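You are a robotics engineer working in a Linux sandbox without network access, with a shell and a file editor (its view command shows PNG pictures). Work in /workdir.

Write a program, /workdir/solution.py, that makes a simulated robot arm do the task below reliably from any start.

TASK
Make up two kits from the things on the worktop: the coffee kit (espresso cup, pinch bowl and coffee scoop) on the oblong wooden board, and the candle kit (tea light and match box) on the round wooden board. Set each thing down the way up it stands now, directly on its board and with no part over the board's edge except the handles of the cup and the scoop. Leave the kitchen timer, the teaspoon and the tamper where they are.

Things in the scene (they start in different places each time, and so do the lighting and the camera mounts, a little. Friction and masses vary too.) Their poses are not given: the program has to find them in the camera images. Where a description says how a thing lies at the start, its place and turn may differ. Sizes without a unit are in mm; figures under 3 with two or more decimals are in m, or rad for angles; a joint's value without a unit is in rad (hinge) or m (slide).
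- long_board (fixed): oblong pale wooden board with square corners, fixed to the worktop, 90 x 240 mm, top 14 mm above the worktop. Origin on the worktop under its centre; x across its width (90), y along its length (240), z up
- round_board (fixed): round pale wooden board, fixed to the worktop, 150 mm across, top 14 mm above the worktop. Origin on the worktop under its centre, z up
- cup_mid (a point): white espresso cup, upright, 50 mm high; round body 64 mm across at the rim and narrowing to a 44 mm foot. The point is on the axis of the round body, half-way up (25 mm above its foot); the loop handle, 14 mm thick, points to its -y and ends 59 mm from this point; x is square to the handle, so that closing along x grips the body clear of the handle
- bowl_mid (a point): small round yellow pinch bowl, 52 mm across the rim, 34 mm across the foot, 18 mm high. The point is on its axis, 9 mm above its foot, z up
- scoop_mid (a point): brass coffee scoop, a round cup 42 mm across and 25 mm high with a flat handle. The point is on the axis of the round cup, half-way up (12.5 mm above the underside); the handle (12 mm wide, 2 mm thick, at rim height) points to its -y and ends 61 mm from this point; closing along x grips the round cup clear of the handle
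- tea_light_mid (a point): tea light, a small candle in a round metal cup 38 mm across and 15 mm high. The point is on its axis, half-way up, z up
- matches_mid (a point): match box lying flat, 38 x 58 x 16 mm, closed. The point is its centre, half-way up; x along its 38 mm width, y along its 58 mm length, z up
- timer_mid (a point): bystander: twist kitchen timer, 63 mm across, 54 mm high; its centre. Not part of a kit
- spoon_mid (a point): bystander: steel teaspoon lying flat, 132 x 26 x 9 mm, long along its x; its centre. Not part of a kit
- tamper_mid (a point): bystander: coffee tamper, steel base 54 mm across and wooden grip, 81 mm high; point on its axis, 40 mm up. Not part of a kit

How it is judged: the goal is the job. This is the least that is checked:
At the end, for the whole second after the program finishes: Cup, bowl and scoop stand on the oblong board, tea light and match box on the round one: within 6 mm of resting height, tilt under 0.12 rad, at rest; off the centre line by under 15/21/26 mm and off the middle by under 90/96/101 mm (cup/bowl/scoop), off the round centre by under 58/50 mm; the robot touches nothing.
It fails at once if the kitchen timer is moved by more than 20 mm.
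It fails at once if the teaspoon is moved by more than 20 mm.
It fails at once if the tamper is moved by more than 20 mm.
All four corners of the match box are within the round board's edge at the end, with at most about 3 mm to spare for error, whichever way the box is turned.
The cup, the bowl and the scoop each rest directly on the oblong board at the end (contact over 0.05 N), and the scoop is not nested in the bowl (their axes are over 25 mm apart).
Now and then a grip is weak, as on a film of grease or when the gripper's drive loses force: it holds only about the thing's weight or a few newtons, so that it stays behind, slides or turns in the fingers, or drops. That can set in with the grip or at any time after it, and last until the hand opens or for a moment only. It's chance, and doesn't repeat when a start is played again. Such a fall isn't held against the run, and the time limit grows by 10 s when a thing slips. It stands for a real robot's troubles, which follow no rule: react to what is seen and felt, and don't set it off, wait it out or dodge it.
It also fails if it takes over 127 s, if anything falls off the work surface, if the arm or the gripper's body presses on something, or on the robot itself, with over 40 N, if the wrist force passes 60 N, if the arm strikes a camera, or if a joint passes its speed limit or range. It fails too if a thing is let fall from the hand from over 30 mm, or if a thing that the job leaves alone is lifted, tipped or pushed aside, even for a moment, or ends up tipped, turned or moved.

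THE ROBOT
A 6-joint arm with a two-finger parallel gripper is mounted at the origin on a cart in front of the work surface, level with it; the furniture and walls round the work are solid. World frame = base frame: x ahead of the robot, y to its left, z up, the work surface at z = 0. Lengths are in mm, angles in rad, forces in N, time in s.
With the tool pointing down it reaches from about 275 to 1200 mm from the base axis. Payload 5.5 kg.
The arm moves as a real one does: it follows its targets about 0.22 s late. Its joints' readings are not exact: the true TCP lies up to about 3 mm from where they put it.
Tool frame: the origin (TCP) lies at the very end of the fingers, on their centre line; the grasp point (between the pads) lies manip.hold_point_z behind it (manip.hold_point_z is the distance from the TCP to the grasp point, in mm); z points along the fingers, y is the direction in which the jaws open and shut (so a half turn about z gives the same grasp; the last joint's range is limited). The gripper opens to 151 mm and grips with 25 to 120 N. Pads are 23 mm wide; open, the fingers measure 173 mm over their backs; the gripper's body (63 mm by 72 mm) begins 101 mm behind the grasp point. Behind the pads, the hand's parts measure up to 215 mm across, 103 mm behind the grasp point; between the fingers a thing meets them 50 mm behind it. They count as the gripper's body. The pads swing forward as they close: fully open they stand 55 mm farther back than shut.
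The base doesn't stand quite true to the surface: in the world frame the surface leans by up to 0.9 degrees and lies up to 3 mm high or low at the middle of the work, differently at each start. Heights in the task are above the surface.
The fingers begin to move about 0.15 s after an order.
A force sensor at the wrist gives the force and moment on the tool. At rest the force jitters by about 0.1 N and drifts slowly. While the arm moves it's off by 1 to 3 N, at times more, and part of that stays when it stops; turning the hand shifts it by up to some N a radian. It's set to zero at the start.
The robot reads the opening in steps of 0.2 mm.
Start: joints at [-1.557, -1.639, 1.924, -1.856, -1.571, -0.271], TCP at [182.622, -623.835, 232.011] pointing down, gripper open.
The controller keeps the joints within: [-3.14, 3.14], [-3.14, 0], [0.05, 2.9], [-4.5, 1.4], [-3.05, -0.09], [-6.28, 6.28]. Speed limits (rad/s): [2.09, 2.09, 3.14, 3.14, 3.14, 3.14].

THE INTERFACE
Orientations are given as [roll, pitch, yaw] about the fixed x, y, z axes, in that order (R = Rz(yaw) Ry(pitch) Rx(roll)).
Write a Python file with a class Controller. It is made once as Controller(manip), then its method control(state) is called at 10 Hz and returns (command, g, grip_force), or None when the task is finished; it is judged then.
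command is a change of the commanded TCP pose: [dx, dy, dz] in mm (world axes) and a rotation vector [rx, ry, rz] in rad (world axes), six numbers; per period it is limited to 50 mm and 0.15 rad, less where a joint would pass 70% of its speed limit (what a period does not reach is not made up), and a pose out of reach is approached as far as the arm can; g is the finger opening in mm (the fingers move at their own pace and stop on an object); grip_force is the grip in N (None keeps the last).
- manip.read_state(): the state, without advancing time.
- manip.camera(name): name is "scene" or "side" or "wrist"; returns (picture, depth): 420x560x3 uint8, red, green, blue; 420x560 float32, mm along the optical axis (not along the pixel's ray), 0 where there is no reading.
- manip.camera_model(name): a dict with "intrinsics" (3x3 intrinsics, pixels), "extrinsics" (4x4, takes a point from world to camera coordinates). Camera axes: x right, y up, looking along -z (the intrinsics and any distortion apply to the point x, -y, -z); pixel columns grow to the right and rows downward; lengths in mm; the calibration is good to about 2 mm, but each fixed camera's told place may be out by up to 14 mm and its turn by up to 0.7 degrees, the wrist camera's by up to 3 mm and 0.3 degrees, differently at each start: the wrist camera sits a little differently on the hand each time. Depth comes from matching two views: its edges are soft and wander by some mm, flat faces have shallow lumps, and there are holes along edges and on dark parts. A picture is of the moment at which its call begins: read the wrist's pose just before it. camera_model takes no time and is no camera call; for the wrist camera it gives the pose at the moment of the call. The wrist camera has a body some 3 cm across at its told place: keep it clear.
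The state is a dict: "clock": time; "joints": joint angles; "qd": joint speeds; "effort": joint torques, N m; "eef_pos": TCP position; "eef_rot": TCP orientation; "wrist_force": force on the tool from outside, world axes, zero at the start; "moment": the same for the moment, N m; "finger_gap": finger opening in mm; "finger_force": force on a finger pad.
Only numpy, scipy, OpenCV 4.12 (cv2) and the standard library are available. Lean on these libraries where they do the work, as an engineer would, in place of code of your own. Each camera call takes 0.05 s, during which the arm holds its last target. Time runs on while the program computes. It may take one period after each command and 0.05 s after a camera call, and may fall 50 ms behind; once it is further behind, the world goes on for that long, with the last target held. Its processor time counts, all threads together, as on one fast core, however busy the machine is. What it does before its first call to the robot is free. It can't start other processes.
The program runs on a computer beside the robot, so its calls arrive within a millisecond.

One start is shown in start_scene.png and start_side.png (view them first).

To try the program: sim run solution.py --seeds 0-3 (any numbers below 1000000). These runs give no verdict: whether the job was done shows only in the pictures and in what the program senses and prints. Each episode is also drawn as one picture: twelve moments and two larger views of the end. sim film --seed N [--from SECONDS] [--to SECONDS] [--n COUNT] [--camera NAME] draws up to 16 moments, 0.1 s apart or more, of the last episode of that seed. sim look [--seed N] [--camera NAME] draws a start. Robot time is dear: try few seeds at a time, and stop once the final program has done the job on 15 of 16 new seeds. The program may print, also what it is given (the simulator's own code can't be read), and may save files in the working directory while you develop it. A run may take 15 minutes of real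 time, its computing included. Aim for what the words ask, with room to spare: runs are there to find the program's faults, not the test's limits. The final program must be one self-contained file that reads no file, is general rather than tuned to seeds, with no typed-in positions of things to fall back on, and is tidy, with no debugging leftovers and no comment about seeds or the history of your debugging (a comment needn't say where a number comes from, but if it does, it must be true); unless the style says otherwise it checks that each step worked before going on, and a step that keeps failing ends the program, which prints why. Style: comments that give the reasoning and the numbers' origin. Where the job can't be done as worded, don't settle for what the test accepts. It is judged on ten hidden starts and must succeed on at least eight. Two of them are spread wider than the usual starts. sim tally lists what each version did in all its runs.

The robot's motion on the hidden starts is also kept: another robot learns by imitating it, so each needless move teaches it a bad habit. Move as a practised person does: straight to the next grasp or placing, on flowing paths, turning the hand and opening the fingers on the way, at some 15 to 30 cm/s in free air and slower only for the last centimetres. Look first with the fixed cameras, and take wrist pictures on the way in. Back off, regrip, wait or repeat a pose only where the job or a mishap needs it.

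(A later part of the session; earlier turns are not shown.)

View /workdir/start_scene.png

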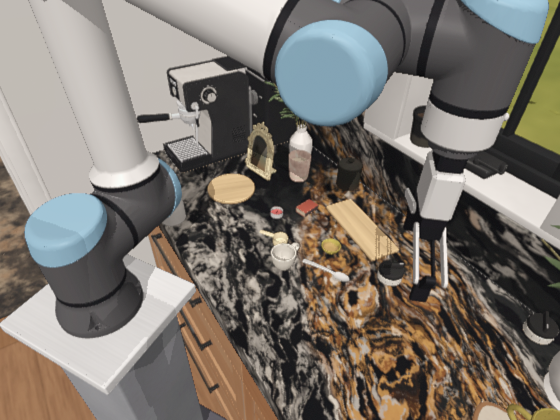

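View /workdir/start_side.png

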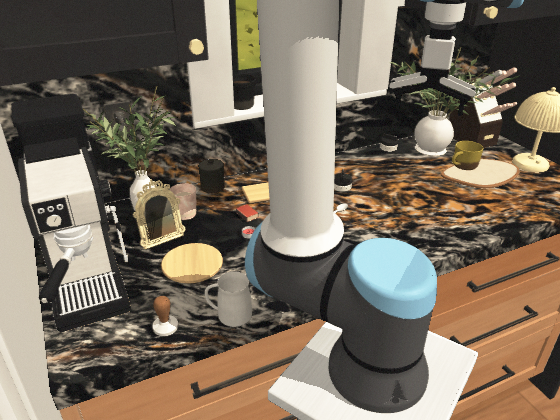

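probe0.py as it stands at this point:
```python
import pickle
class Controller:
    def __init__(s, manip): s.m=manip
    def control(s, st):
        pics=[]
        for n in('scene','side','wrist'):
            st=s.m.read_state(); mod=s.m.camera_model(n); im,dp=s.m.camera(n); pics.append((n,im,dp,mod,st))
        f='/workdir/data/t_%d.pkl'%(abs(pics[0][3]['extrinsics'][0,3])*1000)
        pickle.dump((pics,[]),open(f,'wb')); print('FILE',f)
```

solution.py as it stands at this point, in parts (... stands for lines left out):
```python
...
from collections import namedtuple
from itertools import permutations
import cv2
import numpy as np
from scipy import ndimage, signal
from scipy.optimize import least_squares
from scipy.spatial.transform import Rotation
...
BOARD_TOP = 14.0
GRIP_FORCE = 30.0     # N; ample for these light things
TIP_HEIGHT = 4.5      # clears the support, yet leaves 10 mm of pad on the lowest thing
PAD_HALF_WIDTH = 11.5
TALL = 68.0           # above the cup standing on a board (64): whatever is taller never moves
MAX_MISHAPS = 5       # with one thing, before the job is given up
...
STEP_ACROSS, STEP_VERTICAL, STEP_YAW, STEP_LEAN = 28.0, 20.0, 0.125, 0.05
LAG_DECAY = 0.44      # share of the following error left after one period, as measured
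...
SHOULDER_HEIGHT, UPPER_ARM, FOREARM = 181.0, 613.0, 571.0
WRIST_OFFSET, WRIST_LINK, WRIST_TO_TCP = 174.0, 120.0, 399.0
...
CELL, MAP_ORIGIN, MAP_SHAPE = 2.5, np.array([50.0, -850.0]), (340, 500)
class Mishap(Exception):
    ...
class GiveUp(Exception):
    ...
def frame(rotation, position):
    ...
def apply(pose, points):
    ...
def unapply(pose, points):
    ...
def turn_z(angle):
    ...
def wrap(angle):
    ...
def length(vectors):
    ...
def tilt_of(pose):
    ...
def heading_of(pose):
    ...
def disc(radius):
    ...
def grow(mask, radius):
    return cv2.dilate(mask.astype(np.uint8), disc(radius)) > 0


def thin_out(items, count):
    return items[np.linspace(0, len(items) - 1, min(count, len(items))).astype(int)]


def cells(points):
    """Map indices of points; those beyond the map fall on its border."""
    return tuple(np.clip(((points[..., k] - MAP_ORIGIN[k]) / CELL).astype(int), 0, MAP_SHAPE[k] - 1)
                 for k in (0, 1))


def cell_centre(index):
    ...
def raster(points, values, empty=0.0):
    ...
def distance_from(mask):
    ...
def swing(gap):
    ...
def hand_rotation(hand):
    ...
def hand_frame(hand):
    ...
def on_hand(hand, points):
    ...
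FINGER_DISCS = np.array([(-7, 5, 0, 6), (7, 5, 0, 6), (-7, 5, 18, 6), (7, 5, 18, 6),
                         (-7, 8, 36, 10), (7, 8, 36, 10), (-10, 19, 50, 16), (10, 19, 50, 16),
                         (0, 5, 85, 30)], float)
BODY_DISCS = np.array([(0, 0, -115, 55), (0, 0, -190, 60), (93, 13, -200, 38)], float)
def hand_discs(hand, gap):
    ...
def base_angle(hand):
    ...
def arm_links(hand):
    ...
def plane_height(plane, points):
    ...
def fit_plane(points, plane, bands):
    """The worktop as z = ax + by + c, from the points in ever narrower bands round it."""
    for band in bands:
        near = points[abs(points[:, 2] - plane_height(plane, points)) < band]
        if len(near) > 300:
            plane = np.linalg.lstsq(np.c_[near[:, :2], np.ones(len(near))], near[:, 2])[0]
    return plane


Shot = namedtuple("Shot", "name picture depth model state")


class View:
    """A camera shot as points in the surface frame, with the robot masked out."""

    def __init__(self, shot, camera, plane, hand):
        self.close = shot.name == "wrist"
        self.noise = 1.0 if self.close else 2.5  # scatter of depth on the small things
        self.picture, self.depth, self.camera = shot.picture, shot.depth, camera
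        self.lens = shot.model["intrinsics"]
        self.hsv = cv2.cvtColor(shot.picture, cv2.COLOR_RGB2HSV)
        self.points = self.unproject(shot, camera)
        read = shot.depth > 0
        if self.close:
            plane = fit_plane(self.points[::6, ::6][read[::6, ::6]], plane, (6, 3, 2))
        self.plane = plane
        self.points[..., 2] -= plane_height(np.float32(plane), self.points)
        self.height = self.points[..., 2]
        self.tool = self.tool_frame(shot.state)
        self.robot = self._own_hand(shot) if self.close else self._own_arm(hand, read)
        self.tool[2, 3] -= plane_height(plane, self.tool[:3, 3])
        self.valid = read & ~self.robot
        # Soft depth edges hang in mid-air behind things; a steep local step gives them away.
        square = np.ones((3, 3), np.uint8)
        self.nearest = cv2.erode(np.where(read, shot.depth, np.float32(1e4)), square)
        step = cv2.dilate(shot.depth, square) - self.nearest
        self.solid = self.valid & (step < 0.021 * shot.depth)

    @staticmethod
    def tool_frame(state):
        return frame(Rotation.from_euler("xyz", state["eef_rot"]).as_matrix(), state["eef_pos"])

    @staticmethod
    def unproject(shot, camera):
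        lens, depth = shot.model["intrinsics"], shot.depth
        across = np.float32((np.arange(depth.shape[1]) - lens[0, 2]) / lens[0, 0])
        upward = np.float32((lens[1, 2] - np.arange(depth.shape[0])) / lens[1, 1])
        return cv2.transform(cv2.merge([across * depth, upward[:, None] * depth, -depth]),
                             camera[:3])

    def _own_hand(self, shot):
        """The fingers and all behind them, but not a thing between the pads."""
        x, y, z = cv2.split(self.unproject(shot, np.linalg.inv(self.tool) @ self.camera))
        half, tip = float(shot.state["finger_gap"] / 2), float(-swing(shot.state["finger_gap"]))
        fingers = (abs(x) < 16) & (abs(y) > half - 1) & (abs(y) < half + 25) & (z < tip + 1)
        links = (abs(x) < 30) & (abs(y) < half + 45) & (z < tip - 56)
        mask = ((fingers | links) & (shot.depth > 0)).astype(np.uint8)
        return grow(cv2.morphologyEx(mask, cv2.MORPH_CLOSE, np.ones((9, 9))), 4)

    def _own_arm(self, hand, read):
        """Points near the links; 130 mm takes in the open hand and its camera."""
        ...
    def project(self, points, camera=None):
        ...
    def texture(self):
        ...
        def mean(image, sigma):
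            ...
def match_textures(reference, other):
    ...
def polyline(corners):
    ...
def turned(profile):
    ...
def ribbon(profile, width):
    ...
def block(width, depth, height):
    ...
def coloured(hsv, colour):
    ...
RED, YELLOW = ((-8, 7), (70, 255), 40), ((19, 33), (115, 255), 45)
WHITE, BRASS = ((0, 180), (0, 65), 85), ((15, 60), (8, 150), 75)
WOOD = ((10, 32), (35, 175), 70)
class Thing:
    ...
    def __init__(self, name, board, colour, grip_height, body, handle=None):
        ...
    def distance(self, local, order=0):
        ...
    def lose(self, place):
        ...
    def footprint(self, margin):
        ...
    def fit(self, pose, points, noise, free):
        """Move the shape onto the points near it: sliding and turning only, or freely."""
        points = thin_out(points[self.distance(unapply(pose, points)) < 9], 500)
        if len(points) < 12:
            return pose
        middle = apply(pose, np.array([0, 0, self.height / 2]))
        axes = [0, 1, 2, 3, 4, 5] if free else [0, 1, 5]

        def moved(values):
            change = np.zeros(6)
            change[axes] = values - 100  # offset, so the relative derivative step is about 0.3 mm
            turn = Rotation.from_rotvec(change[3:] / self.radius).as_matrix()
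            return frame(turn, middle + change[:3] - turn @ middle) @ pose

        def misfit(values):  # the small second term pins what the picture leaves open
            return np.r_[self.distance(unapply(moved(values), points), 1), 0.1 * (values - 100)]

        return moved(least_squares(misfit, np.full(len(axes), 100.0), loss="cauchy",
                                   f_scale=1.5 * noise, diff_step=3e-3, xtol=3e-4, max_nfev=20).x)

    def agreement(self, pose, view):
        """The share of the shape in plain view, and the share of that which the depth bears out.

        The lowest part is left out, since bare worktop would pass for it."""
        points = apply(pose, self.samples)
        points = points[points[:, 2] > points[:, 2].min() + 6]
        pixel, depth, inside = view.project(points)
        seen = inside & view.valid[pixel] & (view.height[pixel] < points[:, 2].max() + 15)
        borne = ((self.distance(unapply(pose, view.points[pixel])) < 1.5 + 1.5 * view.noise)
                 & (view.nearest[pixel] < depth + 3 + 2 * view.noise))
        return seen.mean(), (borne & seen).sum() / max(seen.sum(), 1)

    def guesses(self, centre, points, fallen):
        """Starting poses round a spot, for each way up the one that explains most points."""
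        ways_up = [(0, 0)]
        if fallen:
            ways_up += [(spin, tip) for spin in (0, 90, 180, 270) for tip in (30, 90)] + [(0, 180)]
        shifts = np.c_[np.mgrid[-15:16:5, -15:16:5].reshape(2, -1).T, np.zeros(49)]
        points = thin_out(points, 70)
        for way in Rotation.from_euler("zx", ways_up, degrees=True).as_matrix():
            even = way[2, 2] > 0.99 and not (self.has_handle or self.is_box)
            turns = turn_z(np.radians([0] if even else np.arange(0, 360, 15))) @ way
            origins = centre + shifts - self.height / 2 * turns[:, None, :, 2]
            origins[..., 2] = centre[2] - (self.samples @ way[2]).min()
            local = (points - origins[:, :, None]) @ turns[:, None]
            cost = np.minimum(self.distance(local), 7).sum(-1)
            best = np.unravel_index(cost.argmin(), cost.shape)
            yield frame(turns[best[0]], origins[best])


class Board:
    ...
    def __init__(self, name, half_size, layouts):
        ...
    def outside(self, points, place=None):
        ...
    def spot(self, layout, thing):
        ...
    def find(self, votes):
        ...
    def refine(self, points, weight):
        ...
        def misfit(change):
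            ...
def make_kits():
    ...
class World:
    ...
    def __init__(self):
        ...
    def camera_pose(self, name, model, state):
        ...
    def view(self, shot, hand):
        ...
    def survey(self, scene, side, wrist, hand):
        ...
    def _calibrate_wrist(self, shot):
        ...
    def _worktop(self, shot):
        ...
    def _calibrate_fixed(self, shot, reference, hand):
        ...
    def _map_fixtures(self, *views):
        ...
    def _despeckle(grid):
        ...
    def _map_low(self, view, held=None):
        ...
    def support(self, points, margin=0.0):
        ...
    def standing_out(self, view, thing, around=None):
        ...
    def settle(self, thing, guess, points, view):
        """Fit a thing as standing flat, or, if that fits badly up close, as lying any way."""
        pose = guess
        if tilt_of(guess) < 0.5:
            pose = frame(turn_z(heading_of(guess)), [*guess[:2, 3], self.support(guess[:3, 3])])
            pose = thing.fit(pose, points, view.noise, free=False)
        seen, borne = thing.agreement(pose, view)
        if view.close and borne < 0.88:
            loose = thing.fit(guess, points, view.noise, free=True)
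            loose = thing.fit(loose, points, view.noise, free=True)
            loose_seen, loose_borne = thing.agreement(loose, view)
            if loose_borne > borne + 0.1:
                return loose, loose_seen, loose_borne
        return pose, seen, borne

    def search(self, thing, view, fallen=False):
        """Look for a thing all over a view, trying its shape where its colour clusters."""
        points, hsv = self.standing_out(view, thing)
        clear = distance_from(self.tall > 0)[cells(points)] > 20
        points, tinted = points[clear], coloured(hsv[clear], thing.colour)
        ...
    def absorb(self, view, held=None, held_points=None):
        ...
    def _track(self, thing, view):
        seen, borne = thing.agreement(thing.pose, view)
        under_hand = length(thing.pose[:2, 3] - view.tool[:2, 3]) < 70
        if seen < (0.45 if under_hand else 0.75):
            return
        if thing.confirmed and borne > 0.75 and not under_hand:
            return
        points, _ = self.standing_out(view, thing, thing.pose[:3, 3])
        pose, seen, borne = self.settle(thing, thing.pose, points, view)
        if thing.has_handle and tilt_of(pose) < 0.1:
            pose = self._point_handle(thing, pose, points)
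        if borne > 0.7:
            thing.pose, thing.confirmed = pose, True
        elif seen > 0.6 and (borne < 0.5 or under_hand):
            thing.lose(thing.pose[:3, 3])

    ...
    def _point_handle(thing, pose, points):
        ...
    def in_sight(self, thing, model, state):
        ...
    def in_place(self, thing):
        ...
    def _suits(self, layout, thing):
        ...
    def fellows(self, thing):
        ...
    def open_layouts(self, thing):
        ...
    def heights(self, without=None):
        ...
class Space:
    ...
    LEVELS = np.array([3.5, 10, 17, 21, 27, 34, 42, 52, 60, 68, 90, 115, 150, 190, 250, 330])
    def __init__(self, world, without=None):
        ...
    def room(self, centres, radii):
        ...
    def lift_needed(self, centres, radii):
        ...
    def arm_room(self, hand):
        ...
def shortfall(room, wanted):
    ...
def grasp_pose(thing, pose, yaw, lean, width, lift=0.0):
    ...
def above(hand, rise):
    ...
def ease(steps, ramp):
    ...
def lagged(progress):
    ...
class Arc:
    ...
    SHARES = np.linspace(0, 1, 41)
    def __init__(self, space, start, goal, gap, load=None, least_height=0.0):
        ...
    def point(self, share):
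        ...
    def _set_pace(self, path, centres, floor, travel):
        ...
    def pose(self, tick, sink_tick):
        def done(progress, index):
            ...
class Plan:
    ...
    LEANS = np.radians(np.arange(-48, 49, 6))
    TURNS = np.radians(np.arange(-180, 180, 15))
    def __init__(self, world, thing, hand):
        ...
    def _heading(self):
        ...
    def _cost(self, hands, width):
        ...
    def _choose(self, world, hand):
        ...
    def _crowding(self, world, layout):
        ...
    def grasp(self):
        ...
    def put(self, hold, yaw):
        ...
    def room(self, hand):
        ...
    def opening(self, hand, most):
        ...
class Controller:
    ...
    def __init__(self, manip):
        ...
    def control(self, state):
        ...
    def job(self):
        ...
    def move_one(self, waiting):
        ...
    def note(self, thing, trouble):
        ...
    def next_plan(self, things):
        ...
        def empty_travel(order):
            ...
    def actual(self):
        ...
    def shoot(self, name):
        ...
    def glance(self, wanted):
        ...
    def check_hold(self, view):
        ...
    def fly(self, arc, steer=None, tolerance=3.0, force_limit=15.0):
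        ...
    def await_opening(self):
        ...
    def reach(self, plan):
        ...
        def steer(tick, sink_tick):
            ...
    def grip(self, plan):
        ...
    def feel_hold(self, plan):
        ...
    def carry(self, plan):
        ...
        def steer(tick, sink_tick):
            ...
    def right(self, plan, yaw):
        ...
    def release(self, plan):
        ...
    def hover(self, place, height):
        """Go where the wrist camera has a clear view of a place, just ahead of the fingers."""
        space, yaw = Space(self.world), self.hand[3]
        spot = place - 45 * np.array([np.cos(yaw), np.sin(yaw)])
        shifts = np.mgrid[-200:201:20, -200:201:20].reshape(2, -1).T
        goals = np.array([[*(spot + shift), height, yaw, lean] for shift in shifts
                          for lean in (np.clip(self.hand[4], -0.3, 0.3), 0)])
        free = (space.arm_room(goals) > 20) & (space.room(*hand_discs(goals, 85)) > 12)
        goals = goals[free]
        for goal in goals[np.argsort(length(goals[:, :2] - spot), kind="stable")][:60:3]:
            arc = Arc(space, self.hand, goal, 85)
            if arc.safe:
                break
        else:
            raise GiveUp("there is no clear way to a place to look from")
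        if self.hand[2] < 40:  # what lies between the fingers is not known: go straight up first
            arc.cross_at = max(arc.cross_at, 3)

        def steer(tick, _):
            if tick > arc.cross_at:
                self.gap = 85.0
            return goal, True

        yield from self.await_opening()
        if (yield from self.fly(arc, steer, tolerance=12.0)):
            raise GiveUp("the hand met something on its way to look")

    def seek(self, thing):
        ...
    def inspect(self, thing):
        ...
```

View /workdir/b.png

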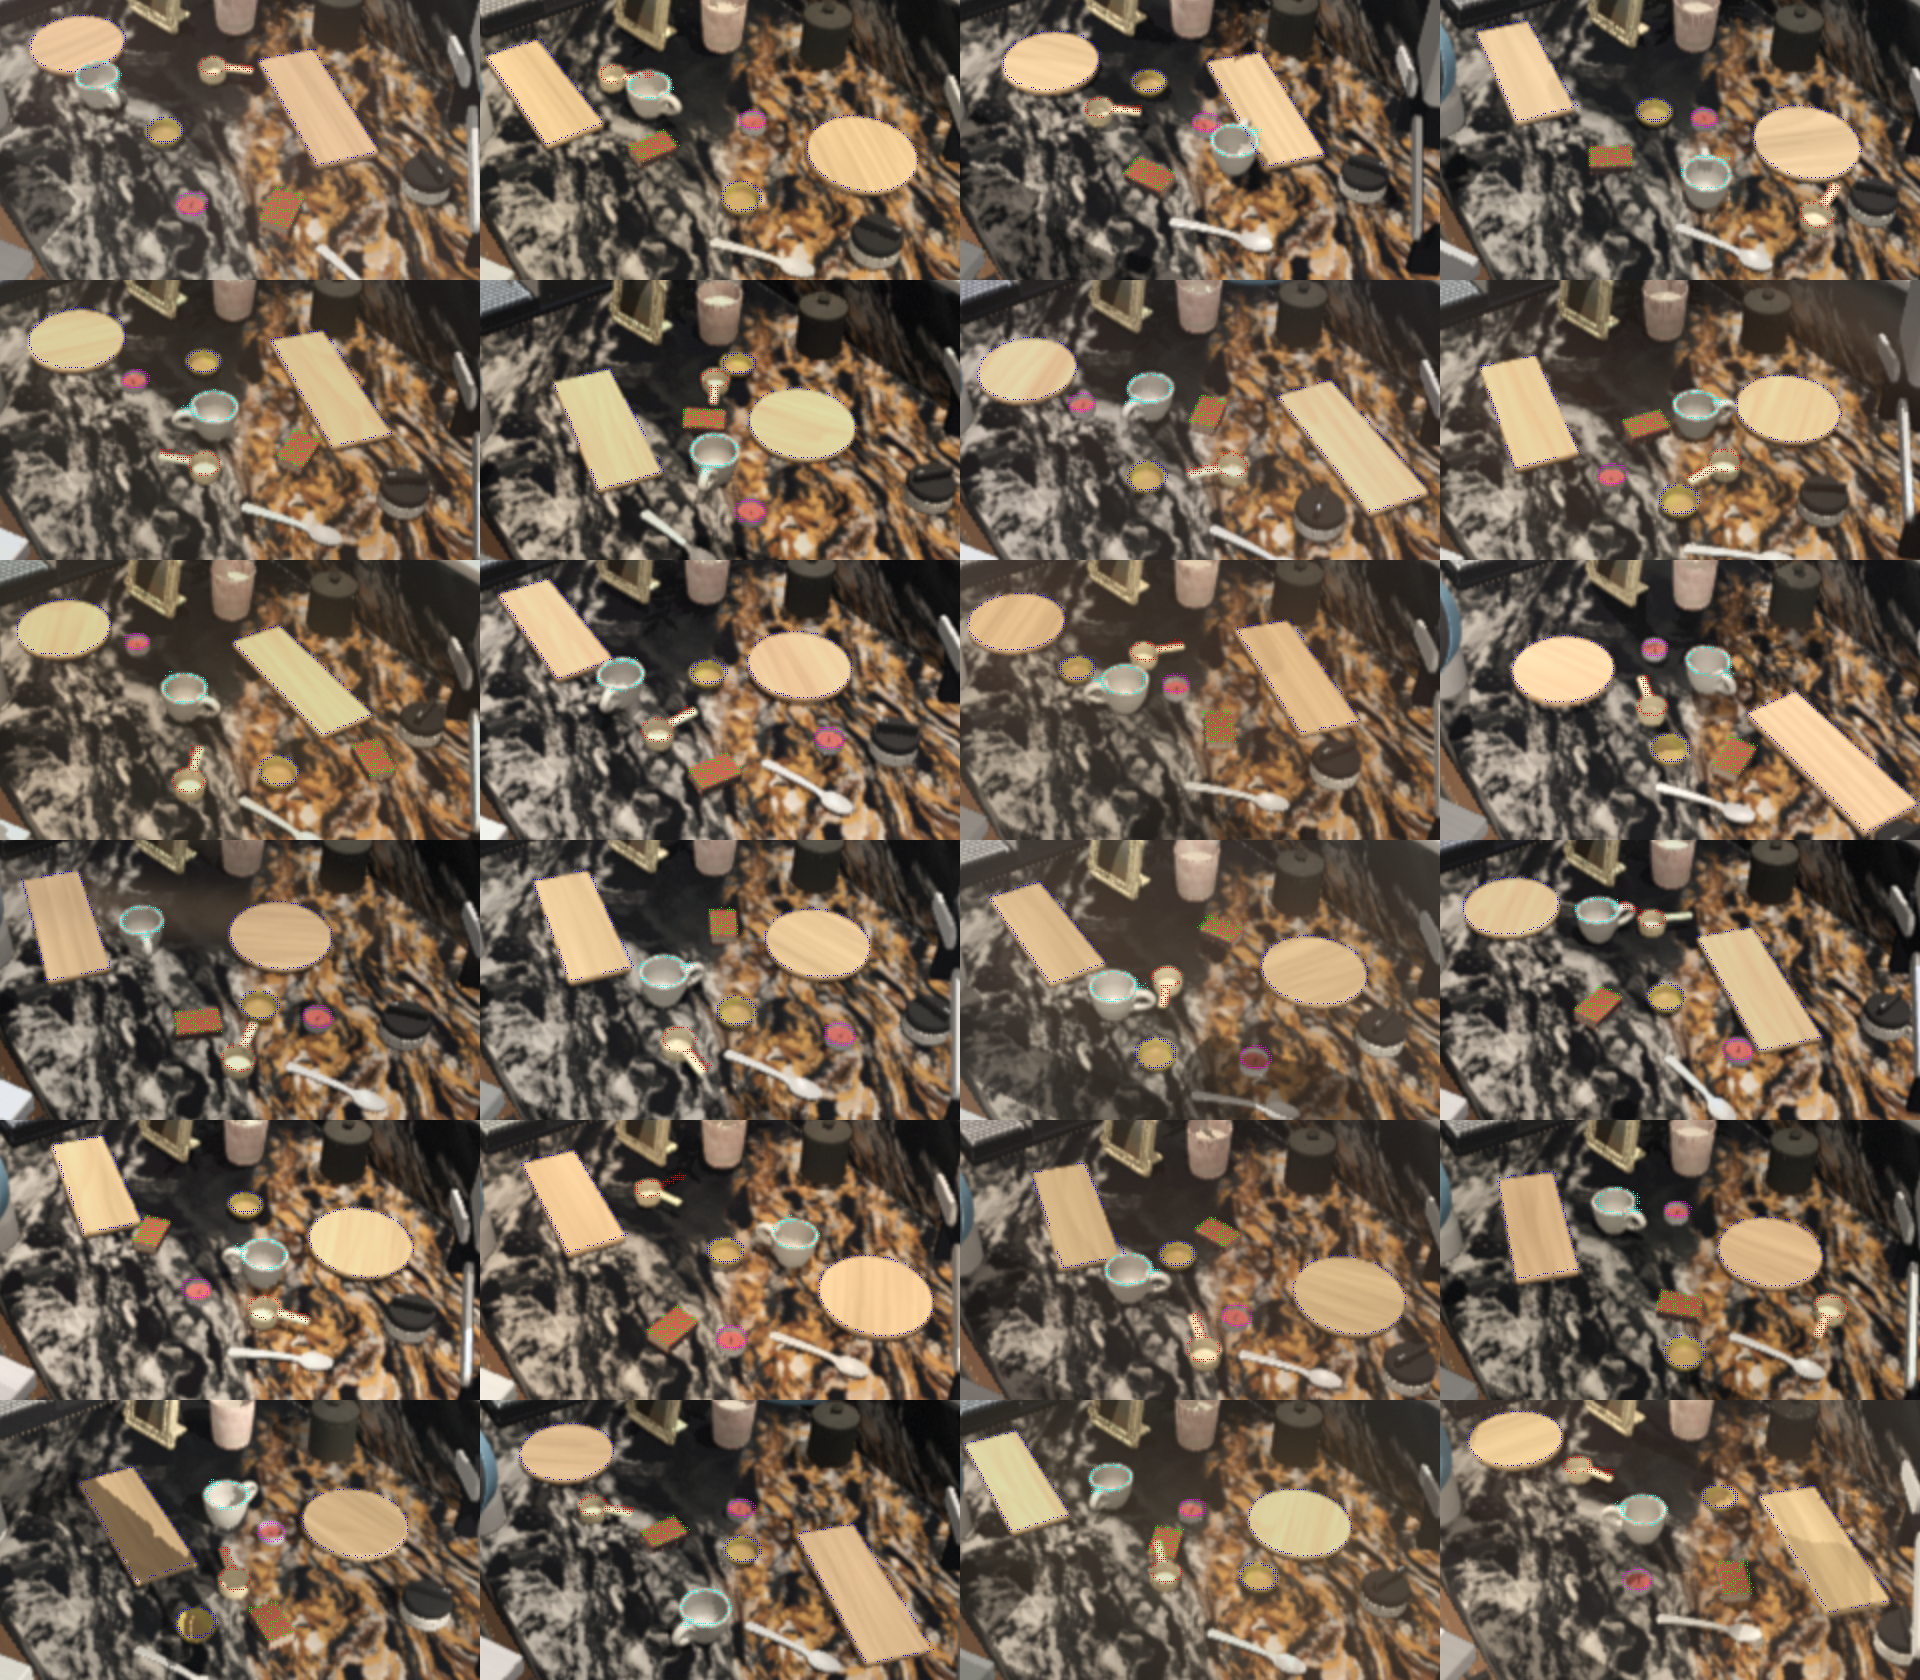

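```bash
cd /workdir; cat > ed.py <<'E'
def edit(*pairs):
    s=open('/workdir/solution.py').read()
    for a,b in pairs:
        assert s.count(a)==1,(s.count(a),a)
        s=s.replace(a,b)
    open('/workdir/solution.py','w').write(s)
E
python3 - <<'E'
from ed import edit
edit(('''            return pose
        middle = apply(pose, np.array([0, 0, self.height / 2]))
''','''            return pose
        # A coarse search first, or the inside of a wall may settle where its outside belongs.
        shifts = level_shifts(8, 2)
        misses = self.distance(unapply(pose, thin_out(points, 200) - shifts[:, None]))
        cost = np.minimum(misses, 3 * noise).mean(1) + 0.01 * length(shifts)
        pose = frame(np.eye(3), shifts[cost.argmin()]) @ pose
        middle = apply(pose, np.array([0, 0, self.height / 2]))
'''),
('''def cells(points):''','''def level_shifts(reach, step):
    """A square grid of level offsets."""
    return np.mgrid[-reach:reach + 1:step, -reach:reach + 1:step, :1].reshape(3, -1).T * 1.0


def cells(points):'''),
('''np.c_[np.mgrid[-15:16:5, -15:16:5].reshape(2, -1).T, np.zeros(49)]''','level_shifts(15, 5)'),
('''np.mgrid[-200:201:20, -200:201:20].reshape(2, -1).T''','level_shifts(200, 20)[:, :2]'),
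('''        if thing.has_handle and tilt_of(pose) < 0.1:
            pose = self._point_handle(thing, pose, points)
''',''),
('''            pose = thing.fit(pose, points, view.noise, free=False)
        seen''','''            pose = thing.fit(pose, points, view.noise, free=False)
            if thing.has_handle:
                pose = thing.point_handle(pose, points, view.noise)
        seen'''),
('''    @staticmethod
    def _point_handle(thing, pose, points):
        """The round body fits at any heading, so try the handle all the way round."""
        local = unapply(pose, points)
        beyond = length(local[:, :2]) - thing.radius
        local = thin_out(local[(beyond > 6) & (beyond < 40) & (local[:, 2] > 0.8 * thing.height)],
                         200)
        turns = turn_z(np.radians(np.arange(0, 360, 6)))
        hits = (thing.distance(local @ turns) < 2.5).sum(1)
        if hits.max() < 2 * hits[0] + 20:
            return pose
        return thing.fit(pose @ frame(turns[hits.argmax()], 0), points, 1.0, free=False)

''',''),
('''    def agreement(self''','''    def point_handle(self, pose, points, noise):
        """The round body fits at any heading, so try the handle all the way round."""
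        local = unapply(pose, points)
        beyond = length(local[:, :2]) - self.radius
        local = local[(beyond > 6) & (beyond < 40) & (abs(local[:, 2] - self.height) < 6 * noise)]
        turns = turn_z(np.radians(np.arange(0, 360, 6)))
        x, y, _ = np.moveaxis(thin_out(local, 200) @ turns, -1, 0)
        hits = np.sum((abs(x) < 7) & (y < 0), axis=1)
        if hits.max() < 2 * hits[0] + 20 / noise ** 2:
            return pose
        return self.fit(pose @ frame(turns[hits.argmax()], 0), points, noise, free=False)

    def agreement(self'''))
E
cat > tail.py <<'E'


import pickle as _p, time as _t, traceback as _tb
_C=Controller
np.set_printoptions(precision=2,suppress=True,linewidth=200)
class Controller(_C):
    def __init__(s,m):
        super().__init__(m); s.L=[];s.P=[];s.ev=[];s.ph='';s.fn=None
    def say(s,*a): s.ev.append(' '.join(map(str,(round(s.state['clock'],2),)+a)))
    def shoot(s,n):
        r=super().shoot(n); s.P.append(tuple(r)+({t.name:t.pose for t in s.world.things},s.held and s.held.name,s.hold))
        if s.fn is None: s.fn='/workdir/data/t_%d.pkl'%(abs(r.model['extrinsics'][0,3])*1000);print('FILE',s.fn)
        return r
    def dump(s): _p.dump((s.P,s.L,s.ev),open(s.fn,'wb'))
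    def reach(s,p):
        s.ph='reach';s.say('PLAN',p.thing.name,p.grasp(),'turn %.2f endlean %.2f cost %.1f room %.1f'%(p.turn,p.end_lean,p.cost,p.room(p.grasp())))
        return (yield from super().reach(p))
    def grip(s,p):
        s.ph='grip';yield from super().grip(p);s.say('  gripped',round(s.held_gap,1),s.actual(),s.hold[:3,3])
    def carry(s,p):
        s.ph='carry';return (yield from super().carry(p))
    def release(s,p):
        s.ph='release';s.say('  release',s.actual(),'foot',(hand_frame(s.actual())@s.hold)[2,3].round(1),'F',s.state['wrist_force']-s.free_force);yield from super().release(p)
    def seek(s,t):
        s.ph='seek';yield from super().seek(t);s.say('  sought',t.name,None if t.pose is None else (t.pose[:3,3],round(tilt_of(t.pose),2)))
    def check_hold(s,v):
        h=s.hold;super().check_hold(v);s.say('  hold',s.hold[:3,3]-h[:3,3],'tilt %.2f'%tilt_of(v.tool@s.hold),np.array(s.held.agreement(v.tool@s.hold,v)),'gap %.1f'%s.state['finger_gap'])
    def control(s,st):
        t=_t.process_time()
        try: r=super().control(st)
        except Exception: print(_tb.format_exc()); r=None
        s.L.append((st,s.hand.copy(),s.gap,s.ph,_t.process_time()-t,len(s.P)))
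        if r is None:
            o=[]
            for t in s.world.things:
                o.append(t.name+(' LOST' if t.pose is None else ' %.0f/%.2f'%(-t.board.outside(apply(t.pose,t.body)).max(),tilt_of(t.pose))))
            print('margins',', '.join(o),'| pics',len(s.P),'slow ticks',sum(l[4]>.1 for l in s.L))
            s.dump()
        elif length(st['wrist_force'])>45 or st['clock']>126.5: s.dump()
        return r
E
cat > go.sh <<'E'
cd /workdir; cat solution.py tail.py > dbg.py; sim run dbg.py --seeds $1 > out.txt; awk '/^seed [0-9]+:/{s=$2;sub(":","",s)} /FILE/{system("mv "$2" data/run"s".pkl")}' out.txt; grep -v -e FILE -e printed: out.txt | sed 's/(forces smoothed.*limit)//'
E
cat > show.py <<'E'
import sys,pickle,numpy as np
np.set_printoptions(precision=1,suppress=True,linewidth=200)
P,L,ev=pickle.load(open(f'data/run{sys.argv[1]}.pkl','rb'))
if len(sys.argv)<3: print('\n'.join(ev))
else:
  for st,h,g,ph,dt,n in L:
    if float(sys.argv[2])<=st['clock']<=float(sys.argv[3]): print('%.2f'%st['clock'],ph,h[:3],'%.2f %.2f'%tuple(h[3:]),st['eef_pos'],'g %.0f %.1f ff %.1f'%(g,st['finger_gap'],st['finger_force']),st['wrist_force'],int(dt*1000),n)
E
bash go.sh 3; python3 show.py 3; python3 show.py 3 0 9
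```

```text
seed 3: ran (1.97 s, 0.52 s of it while the program computed)
  peaks : {'wrist_N': 0.04, 'joint_speed': 0.0}
    0.0 s, cup: no clear way to it
    Stopped: there is no clear way to a place to look from
    margins cup LOST, match box -234/0.00, tea light -93/0.00, bowl -128/0.00, scoop -345/0.00 | pics 3 slow ticks 1
1 run
0.0 PLAN cup [ 389.41 -357.64    0.43    0.07   -0.21] turn -0.26 endlean -0.21 cost 6.4 room 28.5
0.00 seek [ 182.6 -623.8  239.2] -1.29 -0.00 [ 182.6 -623.8  232. ] g 151 150.7 ff 0.0 [0. 0. 0.] 669 3
```

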